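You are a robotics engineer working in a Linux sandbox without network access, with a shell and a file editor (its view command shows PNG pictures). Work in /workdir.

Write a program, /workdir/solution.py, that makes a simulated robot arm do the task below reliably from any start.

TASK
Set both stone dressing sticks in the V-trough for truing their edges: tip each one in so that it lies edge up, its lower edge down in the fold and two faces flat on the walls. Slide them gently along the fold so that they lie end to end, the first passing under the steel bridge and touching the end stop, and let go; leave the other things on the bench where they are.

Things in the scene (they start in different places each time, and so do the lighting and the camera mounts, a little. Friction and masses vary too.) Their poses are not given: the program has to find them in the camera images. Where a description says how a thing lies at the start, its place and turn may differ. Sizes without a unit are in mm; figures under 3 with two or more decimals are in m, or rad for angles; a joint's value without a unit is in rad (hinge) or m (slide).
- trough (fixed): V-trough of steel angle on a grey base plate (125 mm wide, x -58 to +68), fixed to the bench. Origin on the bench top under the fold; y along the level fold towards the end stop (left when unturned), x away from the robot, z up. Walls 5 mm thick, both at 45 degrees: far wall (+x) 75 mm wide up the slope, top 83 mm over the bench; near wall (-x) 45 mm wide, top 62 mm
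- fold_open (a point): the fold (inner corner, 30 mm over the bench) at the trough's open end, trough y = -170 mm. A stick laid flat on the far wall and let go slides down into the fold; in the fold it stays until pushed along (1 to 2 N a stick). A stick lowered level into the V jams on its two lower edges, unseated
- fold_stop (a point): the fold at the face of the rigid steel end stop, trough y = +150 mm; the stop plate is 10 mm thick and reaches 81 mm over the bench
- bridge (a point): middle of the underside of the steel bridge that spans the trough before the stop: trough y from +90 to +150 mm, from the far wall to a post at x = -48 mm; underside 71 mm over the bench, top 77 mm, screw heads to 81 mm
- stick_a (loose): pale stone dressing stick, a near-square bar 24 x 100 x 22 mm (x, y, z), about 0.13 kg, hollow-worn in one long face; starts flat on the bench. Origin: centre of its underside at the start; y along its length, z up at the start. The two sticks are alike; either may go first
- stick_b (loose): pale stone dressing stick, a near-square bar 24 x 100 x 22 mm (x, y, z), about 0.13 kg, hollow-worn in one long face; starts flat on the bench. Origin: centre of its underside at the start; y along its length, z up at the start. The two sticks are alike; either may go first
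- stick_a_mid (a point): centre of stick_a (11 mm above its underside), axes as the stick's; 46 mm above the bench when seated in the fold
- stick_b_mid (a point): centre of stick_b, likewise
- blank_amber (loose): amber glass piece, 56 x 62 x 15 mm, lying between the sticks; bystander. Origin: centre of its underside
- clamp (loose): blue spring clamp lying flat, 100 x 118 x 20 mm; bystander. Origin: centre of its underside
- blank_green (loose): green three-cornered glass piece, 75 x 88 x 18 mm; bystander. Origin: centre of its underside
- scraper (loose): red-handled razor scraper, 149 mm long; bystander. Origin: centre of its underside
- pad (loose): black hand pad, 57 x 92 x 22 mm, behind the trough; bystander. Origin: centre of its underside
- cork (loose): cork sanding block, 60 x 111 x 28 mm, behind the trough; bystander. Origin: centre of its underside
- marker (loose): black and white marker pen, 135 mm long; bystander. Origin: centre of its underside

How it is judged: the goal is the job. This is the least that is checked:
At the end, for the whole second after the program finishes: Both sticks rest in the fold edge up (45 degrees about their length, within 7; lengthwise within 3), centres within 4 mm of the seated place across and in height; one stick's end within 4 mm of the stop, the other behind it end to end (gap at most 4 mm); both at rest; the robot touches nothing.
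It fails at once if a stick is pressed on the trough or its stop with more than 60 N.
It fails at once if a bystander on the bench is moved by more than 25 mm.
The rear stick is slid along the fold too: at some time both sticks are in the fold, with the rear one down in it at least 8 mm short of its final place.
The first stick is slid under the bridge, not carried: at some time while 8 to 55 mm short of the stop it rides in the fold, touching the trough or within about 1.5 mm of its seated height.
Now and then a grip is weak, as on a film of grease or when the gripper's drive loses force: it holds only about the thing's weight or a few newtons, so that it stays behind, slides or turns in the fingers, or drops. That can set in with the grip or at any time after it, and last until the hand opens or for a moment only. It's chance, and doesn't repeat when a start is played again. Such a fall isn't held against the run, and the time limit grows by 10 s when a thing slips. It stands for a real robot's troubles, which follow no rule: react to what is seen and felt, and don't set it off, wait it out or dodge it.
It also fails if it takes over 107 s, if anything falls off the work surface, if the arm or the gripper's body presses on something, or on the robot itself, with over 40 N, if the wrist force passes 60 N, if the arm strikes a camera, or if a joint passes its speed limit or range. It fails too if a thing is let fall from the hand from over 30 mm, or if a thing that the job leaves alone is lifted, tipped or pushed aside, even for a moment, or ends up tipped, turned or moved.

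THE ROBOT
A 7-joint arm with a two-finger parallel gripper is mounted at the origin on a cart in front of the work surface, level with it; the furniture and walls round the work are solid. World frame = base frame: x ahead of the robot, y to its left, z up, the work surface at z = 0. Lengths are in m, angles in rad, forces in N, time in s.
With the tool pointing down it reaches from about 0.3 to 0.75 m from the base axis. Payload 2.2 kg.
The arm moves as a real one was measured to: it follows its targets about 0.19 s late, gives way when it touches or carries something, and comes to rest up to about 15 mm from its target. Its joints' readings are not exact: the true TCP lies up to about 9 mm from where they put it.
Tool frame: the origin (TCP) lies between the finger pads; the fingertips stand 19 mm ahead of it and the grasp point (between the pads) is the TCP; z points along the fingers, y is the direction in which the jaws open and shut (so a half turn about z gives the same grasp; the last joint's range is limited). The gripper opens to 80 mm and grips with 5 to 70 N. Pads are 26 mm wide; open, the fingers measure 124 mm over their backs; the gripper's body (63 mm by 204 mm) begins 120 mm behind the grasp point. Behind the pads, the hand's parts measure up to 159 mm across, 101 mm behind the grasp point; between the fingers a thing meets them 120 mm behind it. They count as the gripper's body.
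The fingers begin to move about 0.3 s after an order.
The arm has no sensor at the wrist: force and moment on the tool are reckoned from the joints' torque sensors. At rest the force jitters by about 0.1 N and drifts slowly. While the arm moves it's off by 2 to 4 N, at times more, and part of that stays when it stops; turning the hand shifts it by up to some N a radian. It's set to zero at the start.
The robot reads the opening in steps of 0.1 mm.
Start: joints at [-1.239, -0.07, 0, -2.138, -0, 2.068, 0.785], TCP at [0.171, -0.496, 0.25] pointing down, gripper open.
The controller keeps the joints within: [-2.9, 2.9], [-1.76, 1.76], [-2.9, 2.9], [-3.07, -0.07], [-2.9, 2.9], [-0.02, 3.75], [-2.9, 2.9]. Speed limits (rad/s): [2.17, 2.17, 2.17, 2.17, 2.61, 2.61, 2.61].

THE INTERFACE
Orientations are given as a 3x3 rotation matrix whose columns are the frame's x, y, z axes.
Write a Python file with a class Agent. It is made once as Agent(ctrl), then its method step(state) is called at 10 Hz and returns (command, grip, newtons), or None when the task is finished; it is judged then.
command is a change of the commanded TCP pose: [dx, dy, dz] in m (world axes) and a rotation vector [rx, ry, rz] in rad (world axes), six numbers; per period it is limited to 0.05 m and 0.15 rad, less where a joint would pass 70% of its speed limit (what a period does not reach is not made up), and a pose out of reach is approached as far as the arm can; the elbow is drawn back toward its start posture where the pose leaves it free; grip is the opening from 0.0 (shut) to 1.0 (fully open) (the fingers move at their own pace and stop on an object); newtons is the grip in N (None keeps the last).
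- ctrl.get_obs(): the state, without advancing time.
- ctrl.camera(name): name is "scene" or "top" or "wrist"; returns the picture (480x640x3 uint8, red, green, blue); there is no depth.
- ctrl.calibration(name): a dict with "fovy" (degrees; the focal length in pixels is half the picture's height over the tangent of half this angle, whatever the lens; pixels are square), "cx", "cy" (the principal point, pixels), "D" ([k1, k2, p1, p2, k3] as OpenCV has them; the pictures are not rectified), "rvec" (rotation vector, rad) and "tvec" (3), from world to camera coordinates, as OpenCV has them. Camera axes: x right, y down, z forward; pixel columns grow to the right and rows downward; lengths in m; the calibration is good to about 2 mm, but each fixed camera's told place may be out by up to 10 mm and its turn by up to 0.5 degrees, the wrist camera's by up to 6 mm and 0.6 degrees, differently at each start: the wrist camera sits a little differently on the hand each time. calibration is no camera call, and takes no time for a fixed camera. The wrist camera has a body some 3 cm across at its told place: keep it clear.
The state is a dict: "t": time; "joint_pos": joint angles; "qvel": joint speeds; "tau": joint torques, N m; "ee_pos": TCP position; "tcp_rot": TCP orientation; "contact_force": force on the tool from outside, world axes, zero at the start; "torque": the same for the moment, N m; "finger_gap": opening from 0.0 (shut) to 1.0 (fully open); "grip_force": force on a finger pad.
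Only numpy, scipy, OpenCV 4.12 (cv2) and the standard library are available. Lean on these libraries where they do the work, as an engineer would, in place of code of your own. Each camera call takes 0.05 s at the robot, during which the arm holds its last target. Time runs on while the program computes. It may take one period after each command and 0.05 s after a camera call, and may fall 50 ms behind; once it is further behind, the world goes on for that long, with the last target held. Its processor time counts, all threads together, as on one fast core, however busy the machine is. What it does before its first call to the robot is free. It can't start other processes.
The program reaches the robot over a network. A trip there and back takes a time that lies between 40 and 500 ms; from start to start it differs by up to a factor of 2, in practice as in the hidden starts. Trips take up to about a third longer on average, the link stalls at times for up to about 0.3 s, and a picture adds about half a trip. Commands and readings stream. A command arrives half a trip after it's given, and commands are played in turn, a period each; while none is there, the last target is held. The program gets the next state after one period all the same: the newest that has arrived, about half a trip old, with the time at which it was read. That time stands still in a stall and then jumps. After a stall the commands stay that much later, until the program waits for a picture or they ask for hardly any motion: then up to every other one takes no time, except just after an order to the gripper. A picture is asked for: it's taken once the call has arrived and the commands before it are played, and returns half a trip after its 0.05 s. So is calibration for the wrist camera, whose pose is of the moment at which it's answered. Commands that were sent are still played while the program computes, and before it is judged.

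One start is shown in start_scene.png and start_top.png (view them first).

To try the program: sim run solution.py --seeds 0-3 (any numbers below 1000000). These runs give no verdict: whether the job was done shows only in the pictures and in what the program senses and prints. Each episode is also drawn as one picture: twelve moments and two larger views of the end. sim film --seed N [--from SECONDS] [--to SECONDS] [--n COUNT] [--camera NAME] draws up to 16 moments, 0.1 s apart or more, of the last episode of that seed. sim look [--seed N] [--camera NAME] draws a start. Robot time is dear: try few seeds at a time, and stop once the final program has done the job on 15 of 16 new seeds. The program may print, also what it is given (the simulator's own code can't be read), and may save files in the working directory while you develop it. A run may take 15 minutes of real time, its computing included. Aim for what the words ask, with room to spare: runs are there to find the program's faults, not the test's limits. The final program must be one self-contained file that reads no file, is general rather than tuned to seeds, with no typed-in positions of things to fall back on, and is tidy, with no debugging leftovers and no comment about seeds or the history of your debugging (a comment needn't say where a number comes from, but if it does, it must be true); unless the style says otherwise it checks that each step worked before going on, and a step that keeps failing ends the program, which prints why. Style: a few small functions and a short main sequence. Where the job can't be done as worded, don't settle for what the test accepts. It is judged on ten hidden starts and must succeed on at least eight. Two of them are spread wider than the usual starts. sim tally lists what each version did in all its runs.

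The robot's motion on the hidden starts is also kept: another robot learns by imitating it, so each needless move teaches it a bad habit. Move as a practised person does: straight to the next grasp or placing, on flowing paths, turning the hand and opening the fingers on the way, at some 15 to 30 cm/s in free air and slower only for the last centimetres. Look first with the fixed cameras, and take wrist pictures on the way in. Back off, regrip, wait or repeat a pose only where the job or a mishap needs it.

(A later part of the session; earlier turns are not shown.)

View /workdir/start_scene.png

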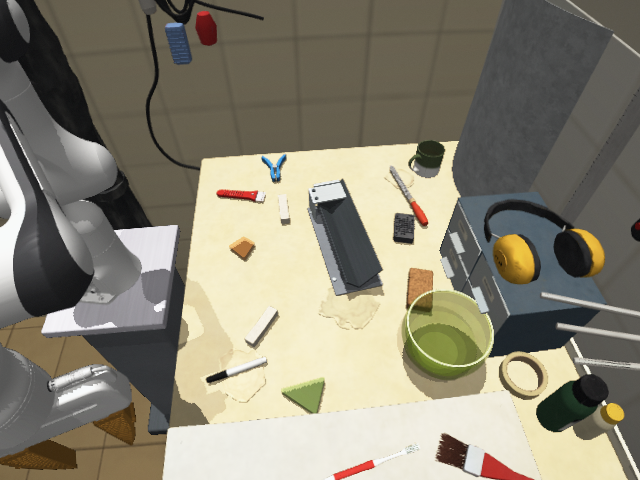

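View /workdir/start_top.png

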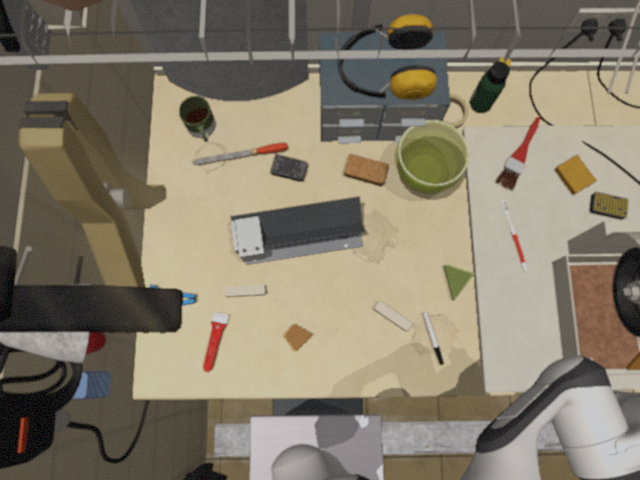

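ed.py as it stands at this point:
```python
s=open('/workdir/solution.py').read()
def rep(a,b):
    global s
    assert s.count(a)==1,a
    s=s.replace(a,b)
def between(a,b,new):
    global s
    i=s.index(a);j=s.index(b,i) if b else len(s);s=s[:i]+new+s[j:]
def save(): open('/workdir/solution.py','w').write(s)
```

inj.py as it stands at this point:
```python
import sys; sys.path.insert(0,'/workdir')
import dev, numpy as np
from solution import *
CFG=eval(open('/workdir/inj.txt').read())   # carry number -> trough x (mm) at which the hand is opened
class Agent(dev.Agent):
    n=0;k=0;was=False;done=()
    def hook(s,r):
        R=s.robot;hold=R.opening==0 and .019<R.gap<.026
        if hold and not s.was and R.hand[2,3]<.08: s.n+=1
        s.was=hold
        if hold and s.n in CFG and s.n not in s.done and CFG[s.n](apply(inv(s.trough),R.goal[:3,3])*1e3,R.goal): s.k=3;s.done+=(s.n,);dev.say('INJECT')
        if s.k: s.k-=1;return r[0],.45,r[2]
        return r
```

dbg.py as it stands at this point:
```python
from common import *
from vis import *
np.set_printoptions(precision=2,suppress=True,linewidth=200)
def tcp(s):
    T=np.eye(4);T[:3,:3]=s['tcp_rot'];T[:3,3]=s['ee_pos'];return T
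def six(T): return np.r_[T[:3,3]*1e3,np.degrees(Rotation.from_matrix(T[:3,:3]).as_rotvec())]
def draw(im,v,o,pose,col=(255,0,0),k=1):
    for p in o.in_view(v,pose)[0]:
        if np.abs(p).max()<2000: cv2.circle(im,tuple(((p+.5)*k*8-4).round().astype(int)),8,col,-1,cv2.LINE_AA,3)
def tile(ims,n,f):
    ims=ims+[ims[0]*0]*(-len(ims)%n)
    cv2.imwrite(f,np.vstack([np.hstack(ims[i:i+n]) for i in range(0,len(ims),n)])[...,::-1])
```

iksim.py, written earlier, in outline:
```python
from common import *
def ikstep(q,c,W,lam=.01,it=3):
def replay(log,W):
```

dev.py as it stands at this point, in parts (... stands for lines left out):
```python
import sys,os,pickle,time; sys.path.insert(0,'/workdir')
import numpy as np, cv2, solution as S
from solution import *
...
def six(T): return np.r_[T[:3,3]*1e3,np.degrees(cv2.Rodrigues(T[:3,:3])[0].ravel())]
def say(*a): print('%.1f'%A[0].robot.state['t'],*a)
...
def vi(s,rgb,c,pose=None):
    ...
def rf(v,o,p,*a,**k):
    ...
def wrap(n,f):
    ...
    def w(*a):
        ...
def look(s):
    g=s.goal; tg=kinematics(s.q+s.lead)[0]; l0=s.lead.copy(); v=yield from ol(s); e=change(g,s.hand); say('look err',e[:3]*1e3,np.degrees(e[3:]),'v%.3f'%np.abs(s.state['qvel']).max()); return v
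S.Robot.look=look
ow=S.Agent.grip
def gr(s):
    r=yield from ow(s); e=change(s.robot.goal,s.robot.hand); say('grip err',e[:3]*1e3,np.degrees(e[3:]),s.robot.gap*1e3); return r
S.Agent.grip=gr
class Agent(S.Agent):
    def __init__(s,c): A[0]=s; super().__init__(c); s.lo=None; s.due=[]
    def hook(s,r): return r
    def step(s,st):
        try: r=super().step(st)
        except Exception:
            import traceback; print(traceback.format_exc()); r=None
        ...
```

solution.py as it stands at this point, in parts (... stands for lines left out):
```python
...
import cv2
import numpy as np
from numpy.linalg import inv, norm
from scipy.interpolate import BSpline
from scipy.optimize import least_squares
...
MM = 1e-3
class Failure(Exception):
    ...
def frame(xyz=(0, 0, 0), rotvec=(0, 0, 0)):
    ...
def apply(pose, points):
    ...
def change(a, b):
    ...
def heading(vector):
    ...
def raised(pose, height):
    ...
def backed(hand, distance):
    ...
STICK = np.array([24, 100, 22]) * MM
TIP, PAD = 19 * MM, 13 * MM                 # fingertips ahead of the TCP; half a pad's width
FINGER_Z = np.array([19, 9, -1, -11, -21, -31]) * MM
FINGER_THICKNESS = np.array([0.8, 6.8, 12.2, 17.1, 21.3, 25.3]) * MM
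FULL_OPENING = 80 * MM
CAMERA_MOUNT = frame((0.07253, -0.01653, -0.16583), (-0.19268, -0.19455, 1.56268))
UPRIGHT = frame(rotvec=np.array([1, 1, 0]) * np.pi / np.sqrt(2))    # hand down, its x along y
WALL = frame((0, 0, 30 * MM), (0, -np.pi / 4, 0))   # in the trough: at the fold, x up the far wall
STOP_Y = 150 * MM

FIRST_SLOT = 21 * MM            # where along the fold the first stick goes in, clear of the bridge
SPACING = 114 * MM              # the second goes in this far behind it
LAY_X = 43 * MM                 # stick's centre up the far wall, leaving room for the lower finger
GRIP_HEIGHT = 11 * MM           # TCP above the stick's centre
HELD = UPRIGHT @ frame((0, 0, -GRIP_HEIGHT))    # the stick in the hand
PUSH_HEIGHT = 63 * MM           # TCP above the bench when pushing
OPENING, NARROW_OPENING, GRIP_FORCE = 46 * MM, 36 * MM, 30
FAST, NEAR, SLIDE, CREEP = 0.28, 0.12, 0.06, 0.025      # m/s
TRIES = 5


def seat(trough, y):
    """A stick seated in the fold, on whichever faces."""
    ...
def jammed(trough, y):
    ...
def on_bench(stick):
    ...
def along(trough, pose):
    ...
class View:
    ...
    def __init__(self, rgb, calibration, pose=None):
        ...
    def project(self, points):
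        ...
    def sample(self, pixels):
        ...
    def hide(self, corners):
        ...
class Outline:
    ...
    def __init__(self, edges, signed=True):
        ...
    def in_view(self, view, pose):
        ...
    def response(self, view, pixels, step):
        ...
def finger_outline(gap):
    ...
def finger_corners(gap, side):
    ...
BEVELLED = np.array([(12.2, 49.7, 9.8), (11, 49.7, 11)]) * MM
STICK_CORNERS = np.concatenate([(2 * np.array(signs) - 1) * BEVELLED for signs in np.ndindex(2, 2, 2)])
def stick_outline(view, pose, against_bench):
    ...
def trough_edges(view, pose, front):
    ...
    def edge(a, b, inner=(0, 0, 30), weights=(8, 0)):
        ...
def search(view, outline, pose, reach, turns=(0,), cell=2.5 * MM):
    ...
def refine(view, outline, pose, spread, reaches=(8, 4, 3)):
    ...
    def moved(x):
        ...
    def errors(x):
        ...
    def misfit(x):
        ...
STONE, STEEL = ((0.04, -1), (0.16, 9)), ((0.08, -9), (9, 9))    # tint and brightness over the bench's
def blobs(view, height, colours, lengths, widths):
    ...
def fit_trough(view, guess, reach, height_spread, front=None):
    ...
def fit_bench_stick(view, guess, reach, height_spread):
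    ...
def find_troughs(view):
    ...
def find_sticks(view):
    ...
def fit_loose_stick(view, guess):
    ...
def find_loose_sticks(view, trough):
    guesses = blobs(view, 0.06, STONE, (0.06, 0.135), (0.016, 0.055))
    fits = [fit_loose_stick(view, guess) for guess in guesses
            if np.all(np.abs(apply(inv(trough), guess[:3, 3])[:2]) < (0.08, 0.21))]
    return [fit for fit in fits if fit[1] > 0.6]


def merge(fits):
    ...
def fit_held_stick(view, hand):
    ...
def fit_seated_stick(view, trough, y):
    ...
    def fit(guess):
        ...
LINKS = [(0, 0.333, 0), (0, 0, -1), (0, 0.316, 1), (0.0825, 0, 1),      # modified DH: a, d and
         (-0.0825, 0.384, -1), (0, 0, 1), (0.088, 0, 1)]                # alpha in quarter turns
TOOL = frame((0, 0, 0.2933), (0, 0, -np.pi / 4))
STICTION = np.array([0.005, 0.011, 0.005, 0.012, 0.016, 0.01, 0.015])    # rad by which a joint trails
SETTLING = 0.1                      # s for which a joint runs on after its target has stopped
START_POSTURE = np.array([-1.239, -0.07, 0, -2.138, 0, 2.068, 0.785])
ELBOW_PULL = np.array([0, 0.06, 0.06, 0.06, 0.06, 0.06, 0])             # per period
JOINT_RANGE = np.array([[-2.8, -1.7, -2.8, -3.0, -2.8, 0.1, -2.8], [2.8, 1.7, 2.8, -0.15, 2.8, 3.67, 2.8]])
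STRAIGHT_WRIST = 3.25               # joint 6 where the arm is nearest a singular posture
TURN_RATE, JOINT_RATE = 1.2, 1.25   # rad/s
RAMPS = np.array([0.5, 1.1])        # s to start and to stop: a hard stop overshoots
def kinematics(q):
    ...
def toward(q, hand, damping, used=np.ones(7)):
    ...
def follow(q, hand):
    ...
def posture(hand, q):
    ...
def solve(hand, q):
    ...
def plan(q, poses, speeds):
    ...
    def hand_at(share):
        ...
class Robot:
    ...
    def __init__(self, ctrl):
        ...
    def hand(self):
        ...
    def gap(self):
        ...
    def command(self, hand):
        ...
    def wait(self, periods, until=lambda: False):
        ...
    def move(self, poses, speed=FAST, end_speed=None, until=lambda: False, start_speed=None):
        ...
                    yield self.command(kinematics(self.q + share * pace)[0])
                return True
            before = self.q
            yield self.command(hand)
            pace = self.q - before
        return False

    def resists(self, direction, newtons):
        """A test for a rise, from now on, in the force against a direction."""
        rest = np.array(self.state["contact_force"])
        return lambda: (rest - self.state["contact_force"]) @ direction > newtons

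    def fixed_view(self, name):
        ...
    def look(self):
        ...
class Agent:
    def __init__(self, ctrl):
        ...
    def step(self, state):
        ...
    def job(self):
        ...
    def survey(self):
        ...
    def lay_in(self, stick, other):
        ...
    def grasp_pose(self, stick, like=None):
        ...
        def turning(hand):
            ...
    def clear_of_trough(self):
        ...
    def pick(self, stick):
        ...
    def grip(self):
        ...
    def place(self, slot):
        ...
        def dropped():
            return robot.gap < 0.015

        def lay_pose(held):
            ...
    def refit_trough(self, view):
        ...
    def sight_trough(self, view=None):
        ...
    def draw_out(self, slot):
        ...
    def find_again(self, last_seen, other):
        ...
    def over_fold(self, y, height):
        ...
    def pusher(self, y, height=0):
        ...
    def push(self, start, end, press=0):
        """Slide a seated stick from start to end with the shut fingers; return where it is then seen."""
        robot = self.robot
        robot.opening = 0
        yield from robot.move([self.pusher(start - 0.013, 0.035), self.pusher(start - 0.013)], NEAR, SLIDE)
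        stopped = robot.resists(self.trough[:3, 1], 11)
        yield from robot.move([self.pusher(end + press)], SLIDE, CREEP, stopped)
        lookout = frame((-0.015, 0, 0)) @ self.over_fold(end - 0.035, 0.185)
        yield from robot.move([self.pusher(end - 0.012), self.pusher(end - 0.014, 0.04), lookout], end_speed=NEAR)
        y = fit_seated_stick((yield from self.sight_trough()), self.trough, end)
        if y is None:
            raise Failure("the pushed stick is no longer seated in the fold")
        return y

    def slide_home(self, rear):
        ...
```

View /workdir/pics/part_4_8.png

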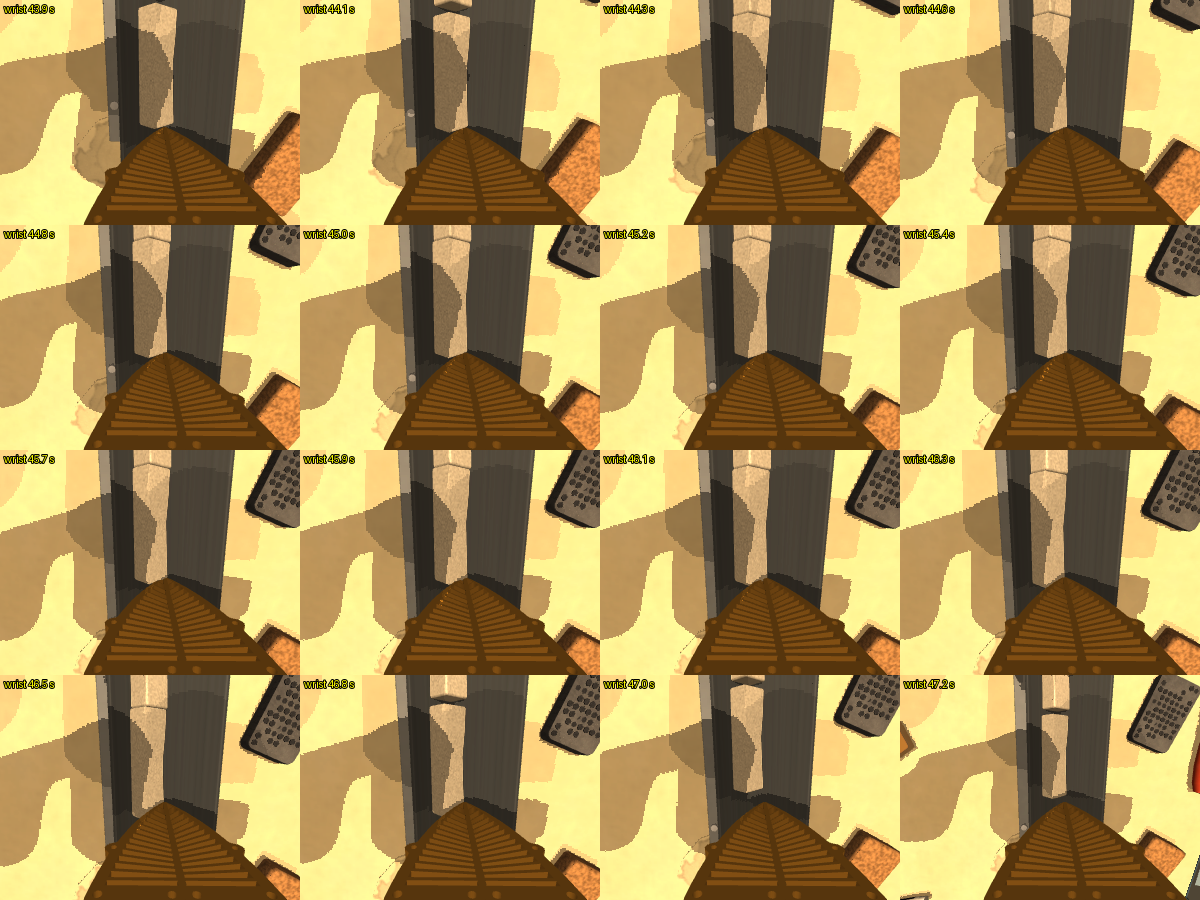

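```bash
cd /workdir && export OMP_NUM_THREADS=1; cat > e9.py <<'EOF'
from ed import *
rep('''    def resists(self''','''    def slide(self, end, until):
        """A slow, straight move that steers back to its line when the joints' friction takes it off."""
        way = (end - self.goal)[:3, 3]
        trim = np.zeros(3)
        for hand in plan(self.q, [end], (SLIDE, SLIDE, CREEP)):
            if until():
                return
            stray = (end - self.hand)[:3, 3]
            stray -= way * (stray @ way) / (way @ way)
            if norm(stray) < 0.012:     # beyond that, the readings are still of the move before
                trim += 0.09 * stray
            yield self.command(frame(trim) @ hand)

    def resists(self''')
rep('''        stopped = robot.resists(self.trough[:3, 1], 11)
        yield from robot.move([self.pusher(end + press)], SLIDE, CREEP, stopped)
''','''        yield from robot.slide(self.pusher(end + press), until=robot.resists(self.trough[:3, 1], 11))
''')
rep("PUSH_HEIGHT = 63","PUSH_HEIGHT = 62");rep("FIRST_SLOT = 21","FIRST_SLOT = 17");rep("46 * MM, 36 * MM, 30","50 * MM, 36 * MM, 30")
rep("return robot.gap < 0.015","return robot.gap < 0.019")
rep('''(0.08, 0.21))]
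    return [fit for fit in fits if fit[1] > 0.6]''','''(0.08, 0.21))]
    return [fit for fit in fits if fit[1] > 0.78]''')
save()
EOF
python3 e9.py; python3 - <<'EOF'
s=open('/workdir/dev.py').read()
s=s.replace("class Agent(S.Agent):","""osl=S.Robot.slide
def sl(s,*a,**k):
    P=[]
    for c in osl(s,*a,**k): P.append(apply(inv(A[0].trough),s.hand[:3,3])*1e3); yield c
    say('slide',*[p.round() for p in P[8::6]])
S.Robot.slide=sl
class Agent(S.Agent):""")
open('/workdir/dev.py','w').write(s)
EOF
echo "{1:lambda p,g:p[0]>-60, 2:lambda p,g:p[0]>-35 and 0, 3:lambda p,g:p[2]>75}" > inj.txt; sim run inj.py --seeds 13-14;  sim run dev.py --seeds 15-16
```

```text
seed 13: ran (55.53 s, 0.31 s of it while the program computed)
  peaks (forces smoothed over 0.04 s; joint_speed as a share of its limit): {'wrist_N': 9.63, 'joint_speed': 0.5}
  printed:
    4.8 look err [-0.7 -1.2  0.2] [ 0.1 -0.1 -0.2] v0.064
    4.8 stick [512.7 -29.8  14.3   0.1   0.  -84.1] d [ 3.8 -7.   3.3] q1.00
    7.0 grip err [ 0.3 -1.3  1.1] [-0.1 -0.1 -0.4] 22.706086956521737
    8.0 INJECT
    The stick has slipped out of the fingers.
    12.3 look err [-2.3  0.2 -4.2] [-0.2 -0.2 -0.4] v0.010
    12.3 trough [ 638.  -104.5    3.9   -0.6   -0.1   -9.7] d [ 1.4 -9.6  3.9] q1.00
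    14.4 look err [-7.6  1.1 -8.1] [0.4 1.4 0.2] v0.002
    14.4 stick [554.4 -36.5  17.1   0.   -0.1 -21.9] d [1.7 4.2 6.1] q0.61
    16.5 grip err [0.8 1.9 2.1] [ 0.1 -0.2 -0.2] 19.700869565217392
    19.6 look err [ -7.7  -0.9 -14. ] [ 0.8  1.9 -0.3] v0.008
    19.6 held [  0.4   0.4 -10.8  -0.6  -0.    0.1] q0.65
    19.6 trough [639.9 -95.5   4.9  -0.7  -0.1  -9.5] d [1.9 9.  0.9] q0.99
    21.7 release [43.4 17.8 27.8] [ 0.6  0.8 -0.8] F [-2.6  0.2  3.2]
    24.6 look err [0.6 0.5 0.4] [-0.8 -0.7  0.1] v0.016
    24.6 trough [ 639.3 -103.3    5.3   -0.9   -0.2   -9.6] d [-0.6 -7.8  0.5] q1.00
    24.6 seated 17.0 [ 2.5  0.  -1.   0.  -0.1 -0.2] q0.96 rival 0.49
    27.5 look err [-4.6 -1.  -3.3] [-0.1  1.5  0.7] v0.039
    27.5 stick [401.8 235.5  14.2  -0.1   0.1  78.7] d [ 2.7 -4.7  3.2] q1.00
    29.6 grip err [-3.9 -2.7 -1.8] [-0.   1.2  0.5] 22.817391304347826
    30.0 INJECT
    The stick has slipped out of the fingers.
    33.3 look err [4.  3.9 4.9] [ 0.5 -1.1  0.6] v0.006
    33.3 trough [ 643.7 -104.1    3.6   -1.    -0.2   -9.8] d [ 4.4 -0.8 -1.7] q0.71
    33.3 loose [-48.6  -4.6 113.7   0.7   4.6  -0.1] q0.65
    33.3 loose [-12.9   3.2  72.2  -0.9  34.   -2.8] q1.00
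    36.2 look err [-4.9 -0.3 -4.4] [-0.2  1.3  0.5] v0.011
    36.2 stick [445.8 181.   14.1  -0.1   0.1  66.3] d [ 7.2 -2.3  3.1] q1.00
    38.4 grip err [-4.9 -1.1 -2. ] [-0.1  1.   0.4] 22.817391304347826
    42.3 look err [-3.4  5.8 -9.9] [0.1 1.6 0.2] v0.022
    42.3 held [-0.2 -2.4 -8.6 -0.4  0.   0.1] q0.79
    42.3 trough [638.  -94.1   4.2  -0.9  -0.2  -9.4] d [-5.6 10.   0.6] q1.00
    44.4 release [ 45.6 -98.2  23. ] [0.1 0.5 0.9] F [-0.7 -0.9  0.5]
    47.4 look err [ 3.8 -4.5  4.1] [-0.7 -1.2 -0.9] v0.042
    47.4 trough [ 636.3 -103.2    2.4   -1.3   -0.1   -9.7] d [-1.7 -9.1 -1.8] q1.00
    47.4 seated -99.9 [-1.1 -2.9  0.5 -0.  -0.  -0.1] q0.93 rival 0.39
    51.8 slide [   2. -168.   59.] [   8. -134.   65.] [  5. -99.  64.] [  1. -71.  63.]
    54.1 look err [10.9 -4.2 10.6] [-0.6 -1.7 -0.6] v0.000
    54.1 trough [ 638.  -103.4    3.6   -1.    -0.1   -9.9] d [ 1.7 -0.3  1.2] q1.00
    54.1 seated -2.7 [-0.7 -2.7  0.6 -0.  -0.  -0.1] q0.76 rival 0.57
    Both sticks are seated end to end at the stop.
    /workdir/d/r_638_-103.pkl
seed 14: ran (63.39 s, 0.32 s of it while the program computed)
  peaks (forces smoothed over 0.04 s; joint_speed as a share of its limit): {'wrist_N': 11.02, 'joint_speed': 0.69}
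  printed:
    4.0 look err [-7.8  5.3 -7.2] [ 0.8  1.1 -0.2] v0.062
    4.0 stick [ 393.2 -251.7   12.9   -0.1   -0.    82.8] d [  5.  -14.1   1.9] q1.00
    6.4 grip err [ 0.8 -1.7  2.3] [-0.1 -0.3 -0.1] 22.706086956521737
    7.8 INJECT
    The stick has slipped out of the fingers.
    12.1 look err [ -1.9   0.2 -13.7] [ 1.  -0.5 -0.5] v0.020
    12.1 trough [571.7 -56.4   3.8  -0.9  -0.1   9.2] d [  8.1 -16.5   3.8] q1.00
    14.1 look err [-13.6   1.9 -18.3] [ 0.6  2.5 -0.2] v0.003
    14.1 stick [471.3 -74.7  13.2  -0.    0.1  27.5] d [-0.4  4.8  2.2] q1.00
    16.3 grip err [-5.1  3.6 -2.7] [0.5 0.6 0.1] 22.817391304347826
    19.6 look err [ -9.4   1.6 -15.7] [0.3 2.3 0.2] v0.001
    19.6 held [ 0.2 -4.8 -7.6 -0.3  0.   0.1] q0.98
    19.6 trough [573.  -44.3   4.6  -0.7  -0.2   9.4] d [ 1.3 12.1  0.8] q0.99
    22.0 release [33.8 19.1 22.6] [3.8 1.3 1.1] F [-1.1  3.1  8.1]
    24.8 look err [ 5.5 -0.4 -3. ] [ 0.4 -1.  -0.8] v0.118
    24.8 trough [573.1 -54.    3.4  -0.9  -0.4   9.3] d [ 0.1 -9.6 -1.2] q1.00
    24.8 seated 20.8 [-0.7  3.8 -1.2  0.1 -0.  -0.4] q0.87 rival 0.69
    27.5 look err [ -8.   -4.1 -10. ] [0.  1.2 0. ] v0.102
    27.5 stick [433.3 245.7  12.7   0.    0.  -17.2] d [ 11.6 -11.2   1.7] q1.00
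    29.6 grip err [ 2.3  0.6 -0.2] [ 0.5 -0.3 -0.2] 22.817391304347826
    30.0 INJECT
    The stick has slipped out of the fingers.
    33.7 look err [2.3 4.6 0.9] [ 0.6 -0.9  0.3] v0.009
    33.7 trough [572.6 -56.2   5.2  -1.4  -0.5   8.9] d [-0.5 -2.2  1.9] q1.00
    33.7 loose [-0.  21.2 47.5  1.7 44.6  0.5] q0.99
    37.9 look err [-4.4  3.9 -4.9] [ 0.4  0.  -0.5] v0.052
    37.9 stick [ 334.5 -326.1   13.8   -0.    -0.    86.3] d [  5.2 -11.    2.8] q0.41
    The stick is not where it was expected.
    40.0 look err [ 1.7  0.1 -4.7] [ 0.2 -0.2  0.2] v0.018
    40.0 trough [572.6 -56.2   5.2  -1.4  -0.5   7.2] d [ 0. -0.  0.] q0.00
    44.1 look err [-0.4 -0.2 -0.6] [0.3 0.1 0.1] v0.032
    44.1 stick [457.9 192.4  13.9  -0.    0.   -4.7] d [ 12.6 -13.5   2.9] q1.00
    46.3 grip err [ 0.7 -1.1  0.7] [0.4 0.1 0. ] 22.817391304347826
    50.1 look err [-2.5  0.7 -2.8] [ 2.2  4.9 -0.1] v0.054
    50.1 held [  0.    1.9 -11.8  -0.1   0.    0.1] q1.00
    50.1 trough [575.7 -54.4   4.4  -1.1  -0.4   9.2] d [ 3.1  1.8 -0.8] q0.90
    52.5 release [ 26.8 -96.4  24.8] [5.7 2.1 3.8] F [-0.2 -1.3  3.7]
    55.4 look err [ 5.7 -1.8  2.2] [-0.1 -1.1  0. ] v0.044
    55.4 trough [565.7 -55.7   0.1  -1.6  -0.4   9. ] d [-9.9 -1.3 -4.4] q1.00
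    55.4 seated -95.8 [-2.1 -2.6 -1.  -0.   0.  -0.2] q0.93 rival 0.42
    59.6 slide [   0. -162.   57.] [   8. -127.   60.] [  6. -93.  63.] [  2. -62.  64.]
    61.9 look err [ 0.2  2.4 -6.9] [0.5 0.7 0.1] v0.006
    61.9 trough [570.9 -58.4   3.6  -1.5  -0.3   8.7] d [ 5.2 -2.8  3.5] q1.00
    61.9 seated 0.9 [-0.7  0.9  0.4  0.   0.   0. ] q0.73 rival 0.42
    Both sticks are seated end to end at the stop.
    /workdir/d/r_570_-58.pkl
seed 13 drawn, picture: /workdir/pics/film_34_13.png
seed 14 drawn, picture: /workdir/pics/film_34_14.png
2 run
seed 15: ran (39.49 s, 0.43 s of it while the program computed)
  peaks (forces smoothed over 0.04 s; joint_speed as a share of its limit): {'wrist_N': 6.5, 'joint_speed': 0.51}
  printed:
    5.2 look err [-1.5 -0.8 -0.2] [ 0.2 -0.  -0. ] v0.077
    5.2 stick [481.  -63.7  12.9   0.1   0.  -84.6] d [ 5.7 -6.1  1.9] q1.00
    7.8 grip err [ 0.2 -1.7  1.2] [-0.1 -0.1  0.1] 22.817391304347826
    11.8 look err [ -9.3  -1.  -15.1] [ 0.8  2.1 -0.3] v0.004
    11.8 held [ -0.4  -0.6 -12.2   0.5   0.    0.2] q0.98
    11.8 trough [630.1 -69.1   5.3  -1.2  -0.   -4.5] d [7.5 2.5 5.3] q0.93
    14.1 release [40.7 23.6 25. ] [1.5 0.3 0.4] F [-2.1 -1.4 -2. ]
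    16.9 look err [-0.5  5.  -1.9] [ 0.7 -0.6  0.5] v0.004
    16.9 trough [629.1 -78.8   4.7  -1.3  -0.1  -4.4] d [-1.1 -9.6 -0.6] q1.00
    16.9 seated 22.6 [-1.3  5.6  1.7 -0.2  0.  -0.6] q0.93 rival 0.52
    19.8 look err [-6.7 -2.7 -4.9] [-0.4  1.2  0.2] v0.002
    19.8 stick [466.9 145.3  12.5   0.   -0.  -58.9] d [ 5.7 -5.4  1.5] q1.00
    22.2 grip err [ 2.5 -0.1  4. ] [ 0.1 -0.3  0.2] 22.706086956521737
    26.1 look err [ -5.4   6.2 -11.2] [0.7 1.6 0.4] v0.004
    26.1 held [ -0.4  -2.2 -14.5   0.6  -0.    0.2] q1.00
    26.1 trough [628.5 -68.1   3.6  -1.1  -0.4  -4.5] d [-0.6 10.7 -1.1] q0.75
    28.4 release [ 43.8 -89.6  26.8] [ 0.6 -0.1  1. ] F [-1.3  0.6  0.8]
    31.4 look err [6.4 0.3 2.9] [-0.  -1.3 -0.4] v0.026
    31.4 trough [628.5 -79.    1.8  -1.6  -0.3  -4.6] d [  0.  -10.9  -1.8] q1.00
    31.4 seated -86.0 [-1.1  5.3  1.8 -0.   0.  -0.1] q0.93 rival 0.47
    35.5 slide [  -2. -155.   56.] [   8. -125.   65.] [  9. -92.  66.] [  3. -64.  65.]
    37.9 look err [ 6.9 -0.9  2.5] [ 0.2 -0.6 -0.3] v0.001
    37.9 trough [627.6 -81.6   3.2  -1.7  -0.3  -4.9] d [-0.9 -2.6  1.4] q1.00
    37.9 seated -0.4 [-1.2 -0.4  1.4 -0.   0.  -0.1] q0.75 rival 0.32
    Both sticks are seated end to end at the stop.
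    /workdir/d/r_627_-81.pkl
seed 16: ran (40.79 s, 0.47 s of it while the program computed)
  peaks (forces smoothed over 0.04 s; joint_speed as a share of its limit): {'wrist_N': 7.04, 'joint_speed': 0.46}
  printed:
    5.8 look err [-1.5 -0.4 -0.1] [ 0.2 -0.   0. ] v0.020
    5.8 stick [480.4 -83.7  13.7  -0.   -0.   84.3] d [ 5.9 -2.4  2.7] q1.00
    8.2 grip err [ 0.  -1.7  1.3] [-0.1 -0.1  0.1] 22.706086956521737
    12.2 look err [ -9.4  -2.2 -16.1] [ 0.7  2.2 -0.4] v0.005
    12.2 held [ -0.2  -1.4 -12.7   0.5   0.1   0.1] q1.00
    12.2 trough [655.  -40.6   5.7  -1.   -0.   -2.4] d [7.3 6.2 5.7] q0.93
    14.6 release [39.2 22.6 25.2] [0.7 0.1 0.2] F [-0.9 -0.7  0.2]
    17.6 look err [-0.8  4.5 -1.8] [ 0.4 -0.6  0.5] v0.004
    17.6 trough [655.1 -49.4   5.5  -1.2  -0.2  -2.4] d [ 0.2 -8.8 -0.3] q1.00
    17.6 seated 21.3 [-1.2  4.3  1.8 -0.1  0.  -0.6] q0.89 rival 0.57
    20.5 look err [-6.7 -0.1 -4.7] [-0.4  1.1  0.4] v0.005
    20.5 stick [456.3 153.9  12.8   0.   -0.  -49.4] d [ 6.4 -1.3  1.8] q1.00
    23.0 grip err [2.7 1.8 4.3] [ 0.1 -0.5  0. ] 22.706086956521737
    26.9 look err [ -4.9   6.6 -10.8] [0.5 1.5 0.6] v0.001
    26.9 held [ -0.3  -3.  -14.4   0.4   0.    0.1] q1.00
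    26.9 trough [653.5 -40.1   4.2  -1.3  -0.5  -2.4] d [-1.7  9.2 -1.3] q0.75
    29.4 release [ 44.7 -86.9  26.8] [0.2 0.3 0.9] F [-4.  -0.6 -0.1]
    32.5 look err [5.1 2.5 2.5] [ 0.1 -1.3 -0.3] v0.020
    32.5 trough [653.6 -49.4   2.8  -1.7  -0.4  -2.6] d [ 0.2 -9.2 -1.4] q1.00
    32.5 seated -87.3 [-1.2  5.4  1.6 -0.  -0.  -0.1] q0.94 rival 0.38
    36.6 slide [  -2. -159.   57.] [   7. -133.   63.] [  7. -92.  64.] [  5. -65.  65.]
    39.1 look err [7.3 1.2 2.5] [ 0.3 -0.7 -0.2] v0.001
    39.1 trough [654.  -52.6   4.6  -1.6  -0.4  -2.8] d [ 0.3 -3.2  1.8] q1.00
    39.1 seated -0.5 [-1.4 -0.5  1.3 -0.   0.  -0.1] q0.75 rival 0.38
    Both sticks are seated end to end at the stop.
    /workdir/d/r_653_-52.pkl
seed 15 drawn, picture: /workdir/pics/film_36_15.png
seed 16 drawn, picture: /workdir/pics/film_36_16.png
2 run
```

```bash
cd /workdir && export OMP_NUM_THREADS=1; python3 - <<'EOF'
from dbg import *
import solution as S
L=pickle.load(open('d/r_570_-58.pkl','rb'))['log']
for i,(s,g,q,o,tr,r,lead) in enumerate(L[:-1]):
    if 47<s['t']<53.5 and i%2 or 18.5<s['t']<22.5 and i%2: W=np.linalg.inv(tr@S.WALL);print(i,'%.1f'%s['t'],q,(lead*1e3).round(),s['joint_pos'],(S.apply(W,g[:3,3])*1e3).round(),(S.apply(W,s['ee_pos'])*1e3).round(),s['contact_force'].round())
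EOF
```

```text
159 18.6 [-0.55  0.21  0.29 -2.69 -0.5   3.67 -0.72] [ -5.  11.   5.   4. -16.  10.  15.] [-0.43  0.12  0.4  -2.67  0.15  3.36 -1.15] [70. 18. 63.] [53. 25. 57.] [ 1.  1. -2.]
161 18.9 [-0.56  0.21  0.29 -2.69 -0.5   3.67 -0.72] [ -5.  11.   5.   4. -14.  10.  12.] [-0.65  0.17  0.54 -2.71 -0.09  3.5  -1.02] [70. 18. 63.] [51. 21. 58.] [ 2.  2. -2.]
163 19.7 [-0.8   0.29  0.59 -2.7  -0.31  3.67 -0.92] [  5.  11.  -5.  12.  16.  10. -15.] [-0.86  0.26  0.62 -2.71 -0.34  3.63 -0.9 ] [51. 14. 53.] [50. 10. 60.] [ 1.  2. -2.]
165 19.9 [-0.74  0.33  0.56 -2.67 -0.25  3.67 -0.97] [  5.  11.  -5.  12.  16.  10. -15.] [-0.86  0.26  0.62 -2.71 -0.34  3.63 -0.9 ] [50. 20. 38.] [50. 10. 60.] [ 1.  2. -2.]
167 20.1 [-0.72  0.35  0.55 -2.66 -0.23  3.67 -0.99] [  5.  11.  -5.  12.  16.  10. -15.] [-0.86  0.26  0.62 -2.71 -0.34  3.63 -0.9 ] [48. 21. 32.] [49. 10. 59.] [ 1.  1. -2.]
169 20.3 [-0.71  0.37  0.54 -2.65 -0.21  3.67 -1.  ] [  5.  11.  -5.  12.  16.  10. -15.] [-0.84  0.28  0.61 -2.71 -0.33  3.64 -0.91] [47. 22. 28.] [45. 10. 55.] [-1.  0. -2.]
171 20.5 [-0.7   0.38  0.54 -2.64 -0.2   3.67 -1.02] [  5.  11.  -5.  12.  16.  10. -15.] [-0.78  0.33  0.58 -2.68 -0.26  3.65 -0.95] [45. 22. 23.] [41. 17. 41.] [ 1.  3. -2.]
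173 20.6 [-0.69  0.39  0.53 -2.64 -0.18  3.67 -1.03] [  5.  11.  -5.  12.  16.  10. -15.] [-0.76  0.35  0.57 -2.67 -0.25  3.65 -0.97] [43. 22. 20.] [40. 19. 35.] [ 1.  3. -1.]
175 20.9 [-0.69  0.4   0.54 -2.63 -0.18  3.67 -1.04] [  3.  11.  -0.  12.  16.  10. -15.] [-0.74  0.37  0.56 -2.66 -0.23  3.65 -0.98] [43. 22. 19.] [39. 19. 30.] [ 1.  2. -1.]
177 21.1 [-0.69  0.4   0.54 -2.63 -0.18  3.67 -1.04] [ -5.  11.   5.  12.  16.  10. -15.] [-0.73  0.38  0.55 -2.65 -0.22  3.65 -0.99] [43. 22. 19.] [37. 19. 26.] [1. 2. 0.]
179 21.3 [-0.7   0.4   0.54 -2.63 -0.17  3.67 -1.04] [ -5.  11.   5.  11.  16.  10. -15.] [-0.72  0.39  0.54 -2.65 -0.21  3.66 -1.  ] [43. 22. 19.] [36. 19. 23.] [-5.  2.  5.]
181 21.5 [-0.69  0.4   0.54 -2.64 -0.18  3.67 -1.04] [ 5.  4. -5. 11. -5. 10.  8.] [-0.72  0.39  0.54 -2.65 -0.21  3.66 -1.  ] [42. 22. 19.] [36. 19. 23.] [-7.  1.  6.]
183 21.7 [-0.69  0.38  0.53 -2.65 -0.2   3.67 -1.01] [ -5. -11.  -5. -12. -16.  10.  15.] [-0.72  0.39  0.54 -2.65 -0.21  3.66 -1.  ] [43. 22. 25.] [36. 19. 23.] [-7.  1.  6.]
185 21.9 [-0.73  0.32  0.55 -2.68 -0.26  3.63 -0.95] [ -5. -11.   5. -12. -16. -10.  15.] [-0.72  0.39  0.54 -2.65 -0.21  3.66 -1.  ] [44. 22. 39.] [36. 19. 23.] [-5.  2.  3.]
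187 22.1 [-0.83  0.21  0.64 -2.66 -0.38  3.44 -0.81] [ -5. -11.   5.  12. -16. -10.  15.] [-0.71  0.39  0.54 -2.65 -0.21  3.67 -1.  ] [48. 21. 53.] [37. 19. 23.] [-5.  1.  3.]
189 22.3 [-1.    0.17  0.81 -2.62 -0.48  3.28 -0.71] [ -5. -11.   5.  12. -16. -10.  15.] [-0.71  0.39  0.54 -2.65 -0.21  3.67 -1.  ] [51. 20. 59.] [37. 19. 23.] [-2.  1.  2.]
385 47.0 [ 0.2  -0.02  0.02 -2.43  0.08  2.47 -0.61] [ -5. -11.  -5. -12.  16.  -1. -15.] [ 0.28  0.24  0.11 -2.41 -0.04  2.66 -0.28] [ 37. 180. 114.] [-51. 262.  50.] [-0.  1. -4.]
387 47.2 [ 0.15 -0.04 -0.04 -2.43  0.13  2.51 -0.8 ] [ -5. -11.  -5. -12.  16.  10. -15.] [ 0.28  0.2   0.1  -2.41 -0.03  2.61 -0.29] [ 52. 127. 110.] [-36. 256.  62.] [ 1.  0. -4.]
389 47.4 [ 0.1  -0.01 -0.1  -2.42  0.18  2.57 -0.99] [ -5.  11.  -5.  12.  16.  10. -15.] [ 0.26  0.1   0.07 -2.4   0.01  2.52 -0.38] [61. 74. 99.] [ -3. 234.  86.] [-0.  3. -3.]
391 47.6 [ 0.05  0.03 -0.13 -2.41  0.22  2.65 -1.14] [ -5.  11.  -5.  12.  16.  10. -15.] [ 0.22  0.02  0.02 -2.41  0.06  2.49 -0.54] [67. 20. 87.] [ 31. 191. 103.] [ 1.  4. -2.]
393 47.9 [ 0.    0.07 -0.15 -2.4   0.19  2.77 -1.22] [ -5.  11.  -5.  12. -16.  10. -15.] [ 0.16 -0.02 -0.05 -2.41  0.12  2.5  -0.76] [ 72. -31.  75.] [ 49. 128. 107.] [ 0.  4. -2.]
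395 48.0 [-0.03  0.1  -0.15 -2.42  0.2   2.91 -1.29] [ -5.  11.   5. -12.  16.  10. -15.] [ 0.11 -0.01 -0.09 -2.42  0.16  2.54 -0.92] [ 74. -64.  68.] [ 55.  83. 101.] [ 0.  4. -4.]
397 48.2 [-0.11  0.12 -0.08 -2.45  0.36  3.04 -1.46] [ -5.  11.   5. -12.  16.  10. -15.] [ 0.05  0.02 -0.14 -2.41  0.2   2.63 -1.09] [ 74. -81.  64.] [62. 24. 91.] [ 1.  2. -3.]
399 48.4 [-0.25  0.13  0.09 -2.45  0.63  3.1  -1.72] [ -5.  11.   5.   3.  16.  10. -15.] [ 0.01  0.05 -0.16 -2.41  0.2   2.73 -1.19] [ 73. -88.  63.] [ 66. -20.  82.] [ 2.  3. -1.]
401 48.6 [-0.39  0.15  0.24 -2.42  0.9   3.1  -1.98] [ -5.  11.   5.  12.  16.  -6. -15.] [-0.02  0.09 -0.16 -2.41  0.2   2.81 -1.25] [ 72. -92.  63.] [ 62. -49.  73.] [ 1.  1. -1.]
403 48.8 [-0.47  0.15  0.32 -2.39  1.16  3.07 -2.25] [ -5.  11.   5.  12.  16. -10. -15.] [-0.09  0.13 -0.1  -2.45  0.33  2.99 -1.41] [ 71. -93.  63.] [ 57. -75.  60.] [ 1.  3. -2.]
405 49.0 [-0.52  0.16  0.34 -2.37  1.42  3.01 -2.52] [ -5.  11.   5.  12.  16. -10. -15.] [-0.2   0.14  0.03 -2.45  0.55  3.07 -1.62] [ 70. -93.  63.] [ 59. -82.  59.] [ 2.  2. -3.]
407 49.2 [-0.53  0.15  0.32 -2.35  1.69  2.92 -2.79] [  5.   7.  -5.  12.  16. -10. -15.] [-0.36  0.15  0.2  -2.44  0.82  3.09 -1.88] [ 70. -93.  63.] [ 63. -86.  61.] [ 2.  3. -3.]
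409 49.4 [-0.47  0.15  0.25 -2.35  1.71  2.91 -2.8 ] [  5.  -2.  -5.  11.  16. -10. -15.] [-0.48  0.15  0.33 -2.42  1.07  3.08 -2.14] [ 70. -93.  63.] [ 59. -90.  63.] [ 1.  2. -1.]
411 50.2 [-0.58  0.17  0.36 -2.34  1.7   2.92 -2.8 ] [  5.  11.  -5.  12.  16. -10. -15.] [-0.61  0.16  0.39 -2.35  1.67  2.93 -2.77] [ 65. -93.  62.] [ 66. -92.  66.] [-0.  1. -2.]
413 50.4 [-0.52  0.22  0.29 -2.31  1.69  2.91 -2.8 ] [  5.  11.  -5.  12.   2. -10. -15.] [-0.61  0.16  0.39 -2.35  1.67  2.93 -2.77] [ 57. -94.  48.] [ 67. -92.  66.] [-0.  1. -2.]
415 50.6 [-0.41  0.24  0.18 -2.29  1.7   2.89 -2.8 ] [  5.  11.  -5.  12.  16. -10. -15.] [-0.61  0.16  0.39 -2.35  1.67  2.93 -2.77] [ 51. -94.  38.] [ 67. -92.  66.] [-1.  1. -2.]
417 50.8 [-0.28  0.26  0.05 -2.28  1.72  2.86 -2.8 ] [  5.  11.  -5.  12.  16. -10. -15.] [-0.59  0.17  0.37 -2.35  1.67  2.92 -2.77] [ 49. -95.  34.] [ 62. -90.  62.] [ 1.  1. -1.]
419 51.0 [-0.14  0.27 -0.09 -2.28  1.74  2.83 -2.8 ] [  5.  11.  -5.  12.  16. -10. -15.] [-0.56  0.21  0.33 -2.33  1.67  2.91 -2.78] [ 47. -95.  30.] [ 51. -89.  50.] [ 2.  0. -1.]
421 51.2 [ 0.    0.29 -0.25 -2.27  1.77  2.8  -2.8 ] [  5.  11.  -5.  12.  16. -10. -15.] [-0.53  0.25  0.31 -2.31  1.67  2.91 -2.78] [ 44. -95.  26.] [ 44. -90.  40.] [ 2.  1. -1.]
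423 51.4 [ 0.16  0.31 -0.41 -2.27  1.8   2.76 -2.8 ] [  5.  11.  -5.  10.  16. -10. -15.] [-0.51  0.27  0.28 -2.29  1.68  2.91 -2.79] [ 43. -95.  23.] [ 41. -91.  34.] [ 1.  2. -3.]
425 51.5 [ 0.31  0.34 -0.57 -2.28  1.84  2.71 -2.8 ] [  5.  11.  -5.  -8.  16. -10. -15.] [-0.48  0.28  0.26 -2.28  1.69  2.91 -2.8 ] [ 43. -95.  23.] [ 40. -91.  30.] [ 2.  2. -1.]
427 51.8 [ 0.48  0.38 -0.74 -2.29  1.88  2.66 -2.8 ] [  5.  11.  -5. -12.  16. -10. -15.] [-0.46  0.28  0.23 -2.28  1.71  2.91 -2.81] [ 43. -95.  23.] [ 39. -92.  28.] [-1.  3.  0.]
429 51.9 [ 0.63  0.44 -0.9  -2.3   1.94  2.59 -2.8 ] [  5.  11.  -5. -12.  16. -10. -15.] [-0.43  0.29  0.2  -2.28  1.74  2.91 -2.83] [ 43. -95.  23.] [ 38. -93.  28.] [-1.  2.  0.]
431 52.2 [ 0.6   0.41 -0.86 -2.3   1.92  2.61 -2.8 ] [ -5. -11.   5. -12. -16.  10. -15.] [-0.35  0.29  0.11 -2.28  1.78  2.89 -2.86] [ 44. -95.  26.] [ 33. -96.  27.] [-4.  3.  8.]
433 52.4 [ 0.6   0.37 -0.87 -2.32  1.89  2.63 -2.8 ] [  5. -11.  -5. -12. -16.  10. -15.] [-0.14  0.29 -0.1  -2.29  1.82  2.83 -2.87] [ 44. -95.  36.] [ 29. -98.  27.] [0. 0. 0.]
435 52.5 [ 0.6   0.3  -0.89 -2.36  1.82  2.62 -2.8 ] [ -5. -11.  -5. -12. -16. -10. -15.] [ 0.11  0.31 -0.37 -2.29  1.86  2.77 -2.87] [ 45. -95.  52.] [ 28. -96.  25.] [ 0.  1. -1.]
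437 52.8 [ 0.52  0.24 -0.87 -2.37  1.63  2.57 -2.74] [ -5. -11.   5.   3. -16. -10.  15.] [ 0.21  0.31 -0.45 -2.29  1.86  2.77 -2.87] [ 49. -95.  66.] [ 34. -94.  26.] [ 1.  1. -1.]
439 53.0 [ 0.46  0.23 -0.83 -2.33  1.38  2.51 -2.54] [ -5.  -9.   5.  12. -16. -10.  15.] [ 0.22  0.3  -0.47 -2.3   1.84  2.77 -2.87] [ 53. -95.  71.] [ 31. -99.  31.] [ 0.  3. -3.]
441 53.1 [ 0.42  0.25 -0.8  -2.26  1.12  2.46 -2.3 ] [ -5.  11.   5.  12. -16. -10.  15.] [ 0.21  0.28 -0.49 -2.32  1.79  2.74 -2.85] [ 57. -94.  72.] [ 33. -99.  39.] [ 1.  1. -3.]
443 53.4 [ 0.41  0.28 -0.78 -2.18  0.88  2.4  -2.05] [ -5.  11.   5.  12. -16. -10.  15.] [ 0.19  0.22 -0.51 -2.34  1.6   2.66 -2.75] [ 61. -96.  71.] [ 45. -96.  55.] [ 0.  2. -1.]
```

```bash
cd /workdir && export OMP_NUM_THREADS=1; cat > emu.py <<'EOF'
import iksim,numpy as np,solution as S,time,sys
from solution import *
np.set_printoptions(precision=2,suppress=True,linewidth=200)
class C:
    def get_obs(s): return dict(joint_pos=iksim.Q0.copy(),ee_pos=kinematics(iksim.Q0)[0][:3,3],tcp_rot=kinematics(iksim.Q0)[0][:3,:3])
    def calibration(s,n): return None
def vias(a,slot,h,mode):
    kind,out,tilt,k=mode;c=a.over_fold(slot,.13)
    if kind==0: return [c@frame((0,out,0),(-tilt,0,0))]
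    b=heading(c[:3,3]);yaw=heading(a.trough[:3,0]);d=b+k*(b-yaw)
    v=frame(rotvec=tilt*np.array([np.sin(d),-np.cos(d),0]))@c;v[:3,3]=c[:3,3]+out*a.trough[:3,0];return [v]
def run(rng,W,X,mode):
    a=Agent(C());r=a.robot;q=[iksim.Q0.copy()];log=[];T=[];E=[];F=[]
    a.trough=tr=frame((rng.uniform(*X),rng.uniform(-.12,.14),0),(0,0,rng.uniform(-.27,.27)))
    def go(path,*k,**kw):
        n=0
        for c,_,_ in r.move(path,*k,**kw):
            q[0],s=iksim.ikstep(q[0],c,W,.01);n+=1;log.append((max(s,np.linalg.norm(c[3:])/.15),*q[0]))
        T.append(n)
    def sync():
        for c,_,_ in r.wait(2): q[0],s=iksim.ikstep(q[0],c,W,.01)
        E.append(change(r.goal,kinematics(q[0]-r.lead)[0]));r.q=q[0]-r.lead;r.goal=kinematics(r.q)[0]
    for k,slot in enumerate((.017,-.09)):
        st=frame((rng.uniform(.34,tr[0,3]-.13),rng.uniform(-.27,-.02) if k==0 else rng.uniform(.05,.27),.011),(0,0,rng.uniform(0,3.14)))
        g=a.grasp_pose(st);h=g@frame((-.012,0,-.065));go(a.clear_of_trough()+[raised(h,.05),h]);sync()
        go([raised(g,.04),g],NEAR,SLIDE)
        lay=tr@WALL@frame((LAY_X,slot,.011))@inv(HELD);h=frame((-0.01, 0, 0.048))@lay
        go([raised(r.goal,.133)]+vias(a,slot,h,mode)+[h] if mode else a.carry_path(slot,h));sync()
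        go([frame((-0.008, 0, 0.024)) @ lay,lay],NEAR,CREEP)
        for c,_,_ in r.wait(4): q[0],s=iksim.ikstep(q[0],c,W,.01)
        e=change(lay,kinematics(q[0]-r.lead)[0]);F.append((q[0][5]<3.2,abs(q[0][6])>2.6,norm(e[:3])*1e3,np.degrees(norm(e[3:])),abs(q[0][4]),T[-2]))
        go([backed(r.goal, 0.05),a.over_fold(slot,.13)]+[a.pusher(slot-.01,.055)]*k,start_speed=.08);sync()
    return F,np.linalg.norm(np.array(E)[:,:3],axis=1).max()*1e3
def trial(a):
    X,w,mode=a;o=[];E=[]
    for i in range(24):
        F,e=run(np.random.default_rng(i),np.array(w),X,mode);o+=F;E.append(e)
    o=np.array(o,float);return X,mode,'mean',o.mean(0),'max',o.max(0)[2:],'look %.1f %.1f'%(np.mean(E),max(E))
if __name__=='__main__':
    from multiprocessing import Pool
    A=[(X,[0,.09,.055,.15,.06,.06,0],m) for X in((.56,.6),(.6,.65)) for m in eval(sys.argv[1])]
    for r in Pool(4).imap(trial,A): print(*r)
EOF
time python3 emu.py "[(0,.015,.35,0),(1,.015,.35,0),(1,.015,.35,1),(1,.015,.5,0),(1,.015,.65,0),(1,.04,.65,0),(1,.04,.65,.5),(1,.04,.35,0)]"
```

```text
(0.56, 0.6) (0, 0.015, 0.35, 0) mean [ 0.12  0.04  0.96  2.57  0.46 29.67] max [ 7.6   8.29  2.21 36.  ] look 1.4 3.6
(0.56, 0.6) (1, 0.015, 0.35, 0) mean [ 0.08  0.04  0.99  2.59  0.4  29.71] max [ 7.    7.83  2.13 37.  ] look 1.2 3.5
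(0.56, 0.6) (1, 0.015, 0.35, 1) mean [ 0.02  0.02  0.92  2.46  0.33 29.92] max [ 7.11  7.4   1.84 36.  ] look 1.3 4.8
(0.56, 0.6) (1, 0.015, 0.5, 0) mean [ 0.06  0.02  0.83  2.45  0.37 28.52] max [ 5.85  7.38  2.13 37.  ] look 1.2 4.0
(0.56, 0.6) (1, 0.015, 0.65, 0) mean [ 0.04  0.    0.76  2.32  0.36 27.83] max [ 2.1   5.05  2.13 37.  ] look 1.4 7.7
(0.56, 0.6) (1, 0.04, 0.65, 0) mean [ 0.04  0.    0.72  2.29  0.33 28.5 ] max [ 2.1   5.04  2.13 37.  ] look 1.2 4.0
(0.56, 0.6) (1, 0.04, 0.65, 0.5) mean [ 0.    0.    0.9   2.36  0.37 29.5 ] max [ 2.3   5.04  0.97 36.  ] look 1.5 6.7
(0.56, 0.6) (1, 0.04, 0.35, 0) mean [ 0.06  0.02  0.82  2.41  0.35 30.04] max [ 6.69  6.64  2.13 37.  ] look 1.3 7.8
(0.6, 0.65) (0, 0.015, 0.35, 0) mean [ 0.04  0.    0.11  0.63  0.24 29.73] max [ 0.56  2.82  2.07 35.  ] look 0.3 0.8
(0.6, 0.65) (1, 0.015, 0.35, 0) mean [ 0.04  0.    0.12  0.65  0.28 29.73] max [ 0.56  2.82  2.07 36.  ] look 0.3 0.8
(0.6, 0.65) (1, 0.015, 0.35, 1) mean [ 0.02  0.    0.13  0.67  0.26 30.  ] max [ 0.56  2.82  2.   37.  ] look 0.3 1.6
(0.6, 0.65) (1, 0.015, 0.5, 0) mean [ 0.04  0.    0.13  0.67  0.28 28.38] max [ 0.63  2.86  2.07 35.  ] look 0.4 1.2
(0.6, 0.65) (1, 0.015, 0.65, 0) mean [ 0.    0.    0.14  0.68  0.19 27.83] max [ 0.56  2.82  0.41 35.  ] look 0.4 1.1
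(0.6, 0.65) (1, 0.04, 0.65, 0) mean [ 0.    0.    0.13  0.67  0.18 28.35] max [ 0.55  2.82  0.39 35.  ] look 0.3 0.5
(0.6, 0.65) (1, 0.04, 0.65, 0.5) mean [ 0.    0.    0.16  0.71  0.25 29.25] max [ 1.12  2.84  0.55 37.  ] look 0.2 0.6
(0.6, 0.65) (1, 0.04, 0.35, 0) mean [ 0.04  0.    0.12  0.65  0.27 30.15] max [ 0.56  2.82  2.07 36.  ] look 0.3 0.8

real	0m31.290s
user	2m1.956s
sys	0m0.147s
```

```bash
cd /workdir && export OMP_NUM_THREADS=1; python3 - <<'EOF'
s=open('emu.py').read()
s=s.replace("T.append(n)","T.append(n);SM.append(min(np.linalg.svd(iksim.fk(np.array(l[1:]),iksim.L)[2])[1][-1] for l in log[-n:]))").replace("F=[]","F=[];SM=[]").replace("abs(q[0][4]),T[-2]","abs(q[0][4]),T[-2],-SM[-2]*100").replace("range(24)","range(40)")
open('emu.py','w').write(s)
EOF
time python3 emu.py "[(0,.015,.35,0),(1,.03,.35,1),(1,.03,.35,2),(1,.03,.5,.7),(1,.03,.5,1.3),(1,.05,.5,.7),(1,.03,.6,.6),(1,.05,.6,.6)]"
```

```text
(0.56, 0.6) (0, 0.015, 0.35, 0) mean [ 0.14  0.06  1.25  2.99  0.48 29.66 -3.85] max [ 9.35 11.36  2.25 36.   -1.09] look 1.6 8.2
(0.56, 0.6) (1, 0.03, 0.35, 1) mean [ 0.03  0.03  1.01  2.65  0.32 30.04 -4.3 ] max [ 8.15  8.62  1.93 36.   -1.48] look 1.3 5.6
(0.56, 0.6) (1, 0.03, 0.35, 2) mean [ 0.03  0.03  1.11  2.68  0.34 30.38 -4.16] max [ 7.87  8.39  1.91 37.   -1.45] look 1.6 12.5
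(0.56, 0.6) (1, 0.03, 0.5, 0.7) mean [ 0.    0.    1.09  2.55  0.34 29.1  -3.44] max [ 2.92  5.13  0.97 36.   -1.02] look 1.9 10.2
(0.56, 0.6) (1, 0.03, 0.5, 1.3) mean [ 0.    0.    1.44  2.63  0.41 29.36 -2.94] max [ 4.68  5.14  0.99 37.   -1.06] look 2.6 20.4
(0.56, 0.6) (1, 0.05, 0.5, 0.7) mean [ 0.    0.    1.05  2.53  0.34 29.4  -4.16] max [ 2.51  5.13  0.9  35.   -1.58] look 1.7 5.7
(0.56, 0.6) (1, 0.03, 0.6, 0.6) mean [ 0.    0.    1.26  2.58  0.39 29.39 -2.84] max [ 2.69  5.13  0.99 43.   -0.15] look 2.6 14.5
(0.56, 0.6) (1, 0.05, 0.6, 0.6) mean [ 0.    0.    1.28  2.59  0.39 29.09 -3.6 ] max [ 3.71  5.14  0.98 36.   -1.27] look 2.4 12.3
(0.6, 0.65) (0, 0.015, 0.35, 0) mean [ 0.03  0.    0.14  0.76  0.2  29.66 -6.64] max [ 0.67  2.94  2.07 36.   -4.24] look 0.3 0.8
(0.6, 0.65) (1, 0.03, 0.35, 1) mean [ 0.01  0.    0.16  0.81  0.24 30.09 -7.14] max [ 0.67  2.96  2.   37.   -4.24] look 0.3 1.2
(0.6, 0.65) (1, 0.03, 0.35, 2) mean [ 0.01  0.    0.17  0.82  0.25 30.29 -7.04] max [ 0.68  2.96  2.   37.   -4.11] look 0.2 1.3
(0.6, 0.65) (1, 0.03, 0.5, 0.7) mean [ 0.    0.    0.18  0.87  0.26 29.06 -6.39] max [ 0.99  3.02  0.52 37.   -3.1 ] look 0.4 7.6
(0.6, 0.65) (1, 0.03, 0.5, 1.3) mean [ 0.    0.    0.21  0.9   0.29 29.4  -6.14] max [ 1.37  3.02  0.69 37.   -2.72] look 0.3 1.5
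(0.6, 0.65) (1, 0.05, 0.5, 0.7) mean [ 0.    0.    0.18  0.86  0.26 29.36 -6.95] max [ 1.03  3.01  0.46 37.   -3.58] look 0.4 7.5
(0.6, 0.65) (1, 0.03, 0.6, 0.6) mean [ 0.    0.    0.23  0.86  0.27 29.01 -6.02] max [ 1.55  3.02  0.62 37.   -2.53] look 0.2 1.0
(0.6, 0.65) (1, 0.05, 0.6, 0.6) mean [ 0.    0.    0.24  0.87  0.27 29.15 -6.7 ] max [ 1.54  3.03  0.56 37.   -3.02] look 0.2 1.1

real	0m55.568s
user	3m37.217s
sys	0m0.175s
```

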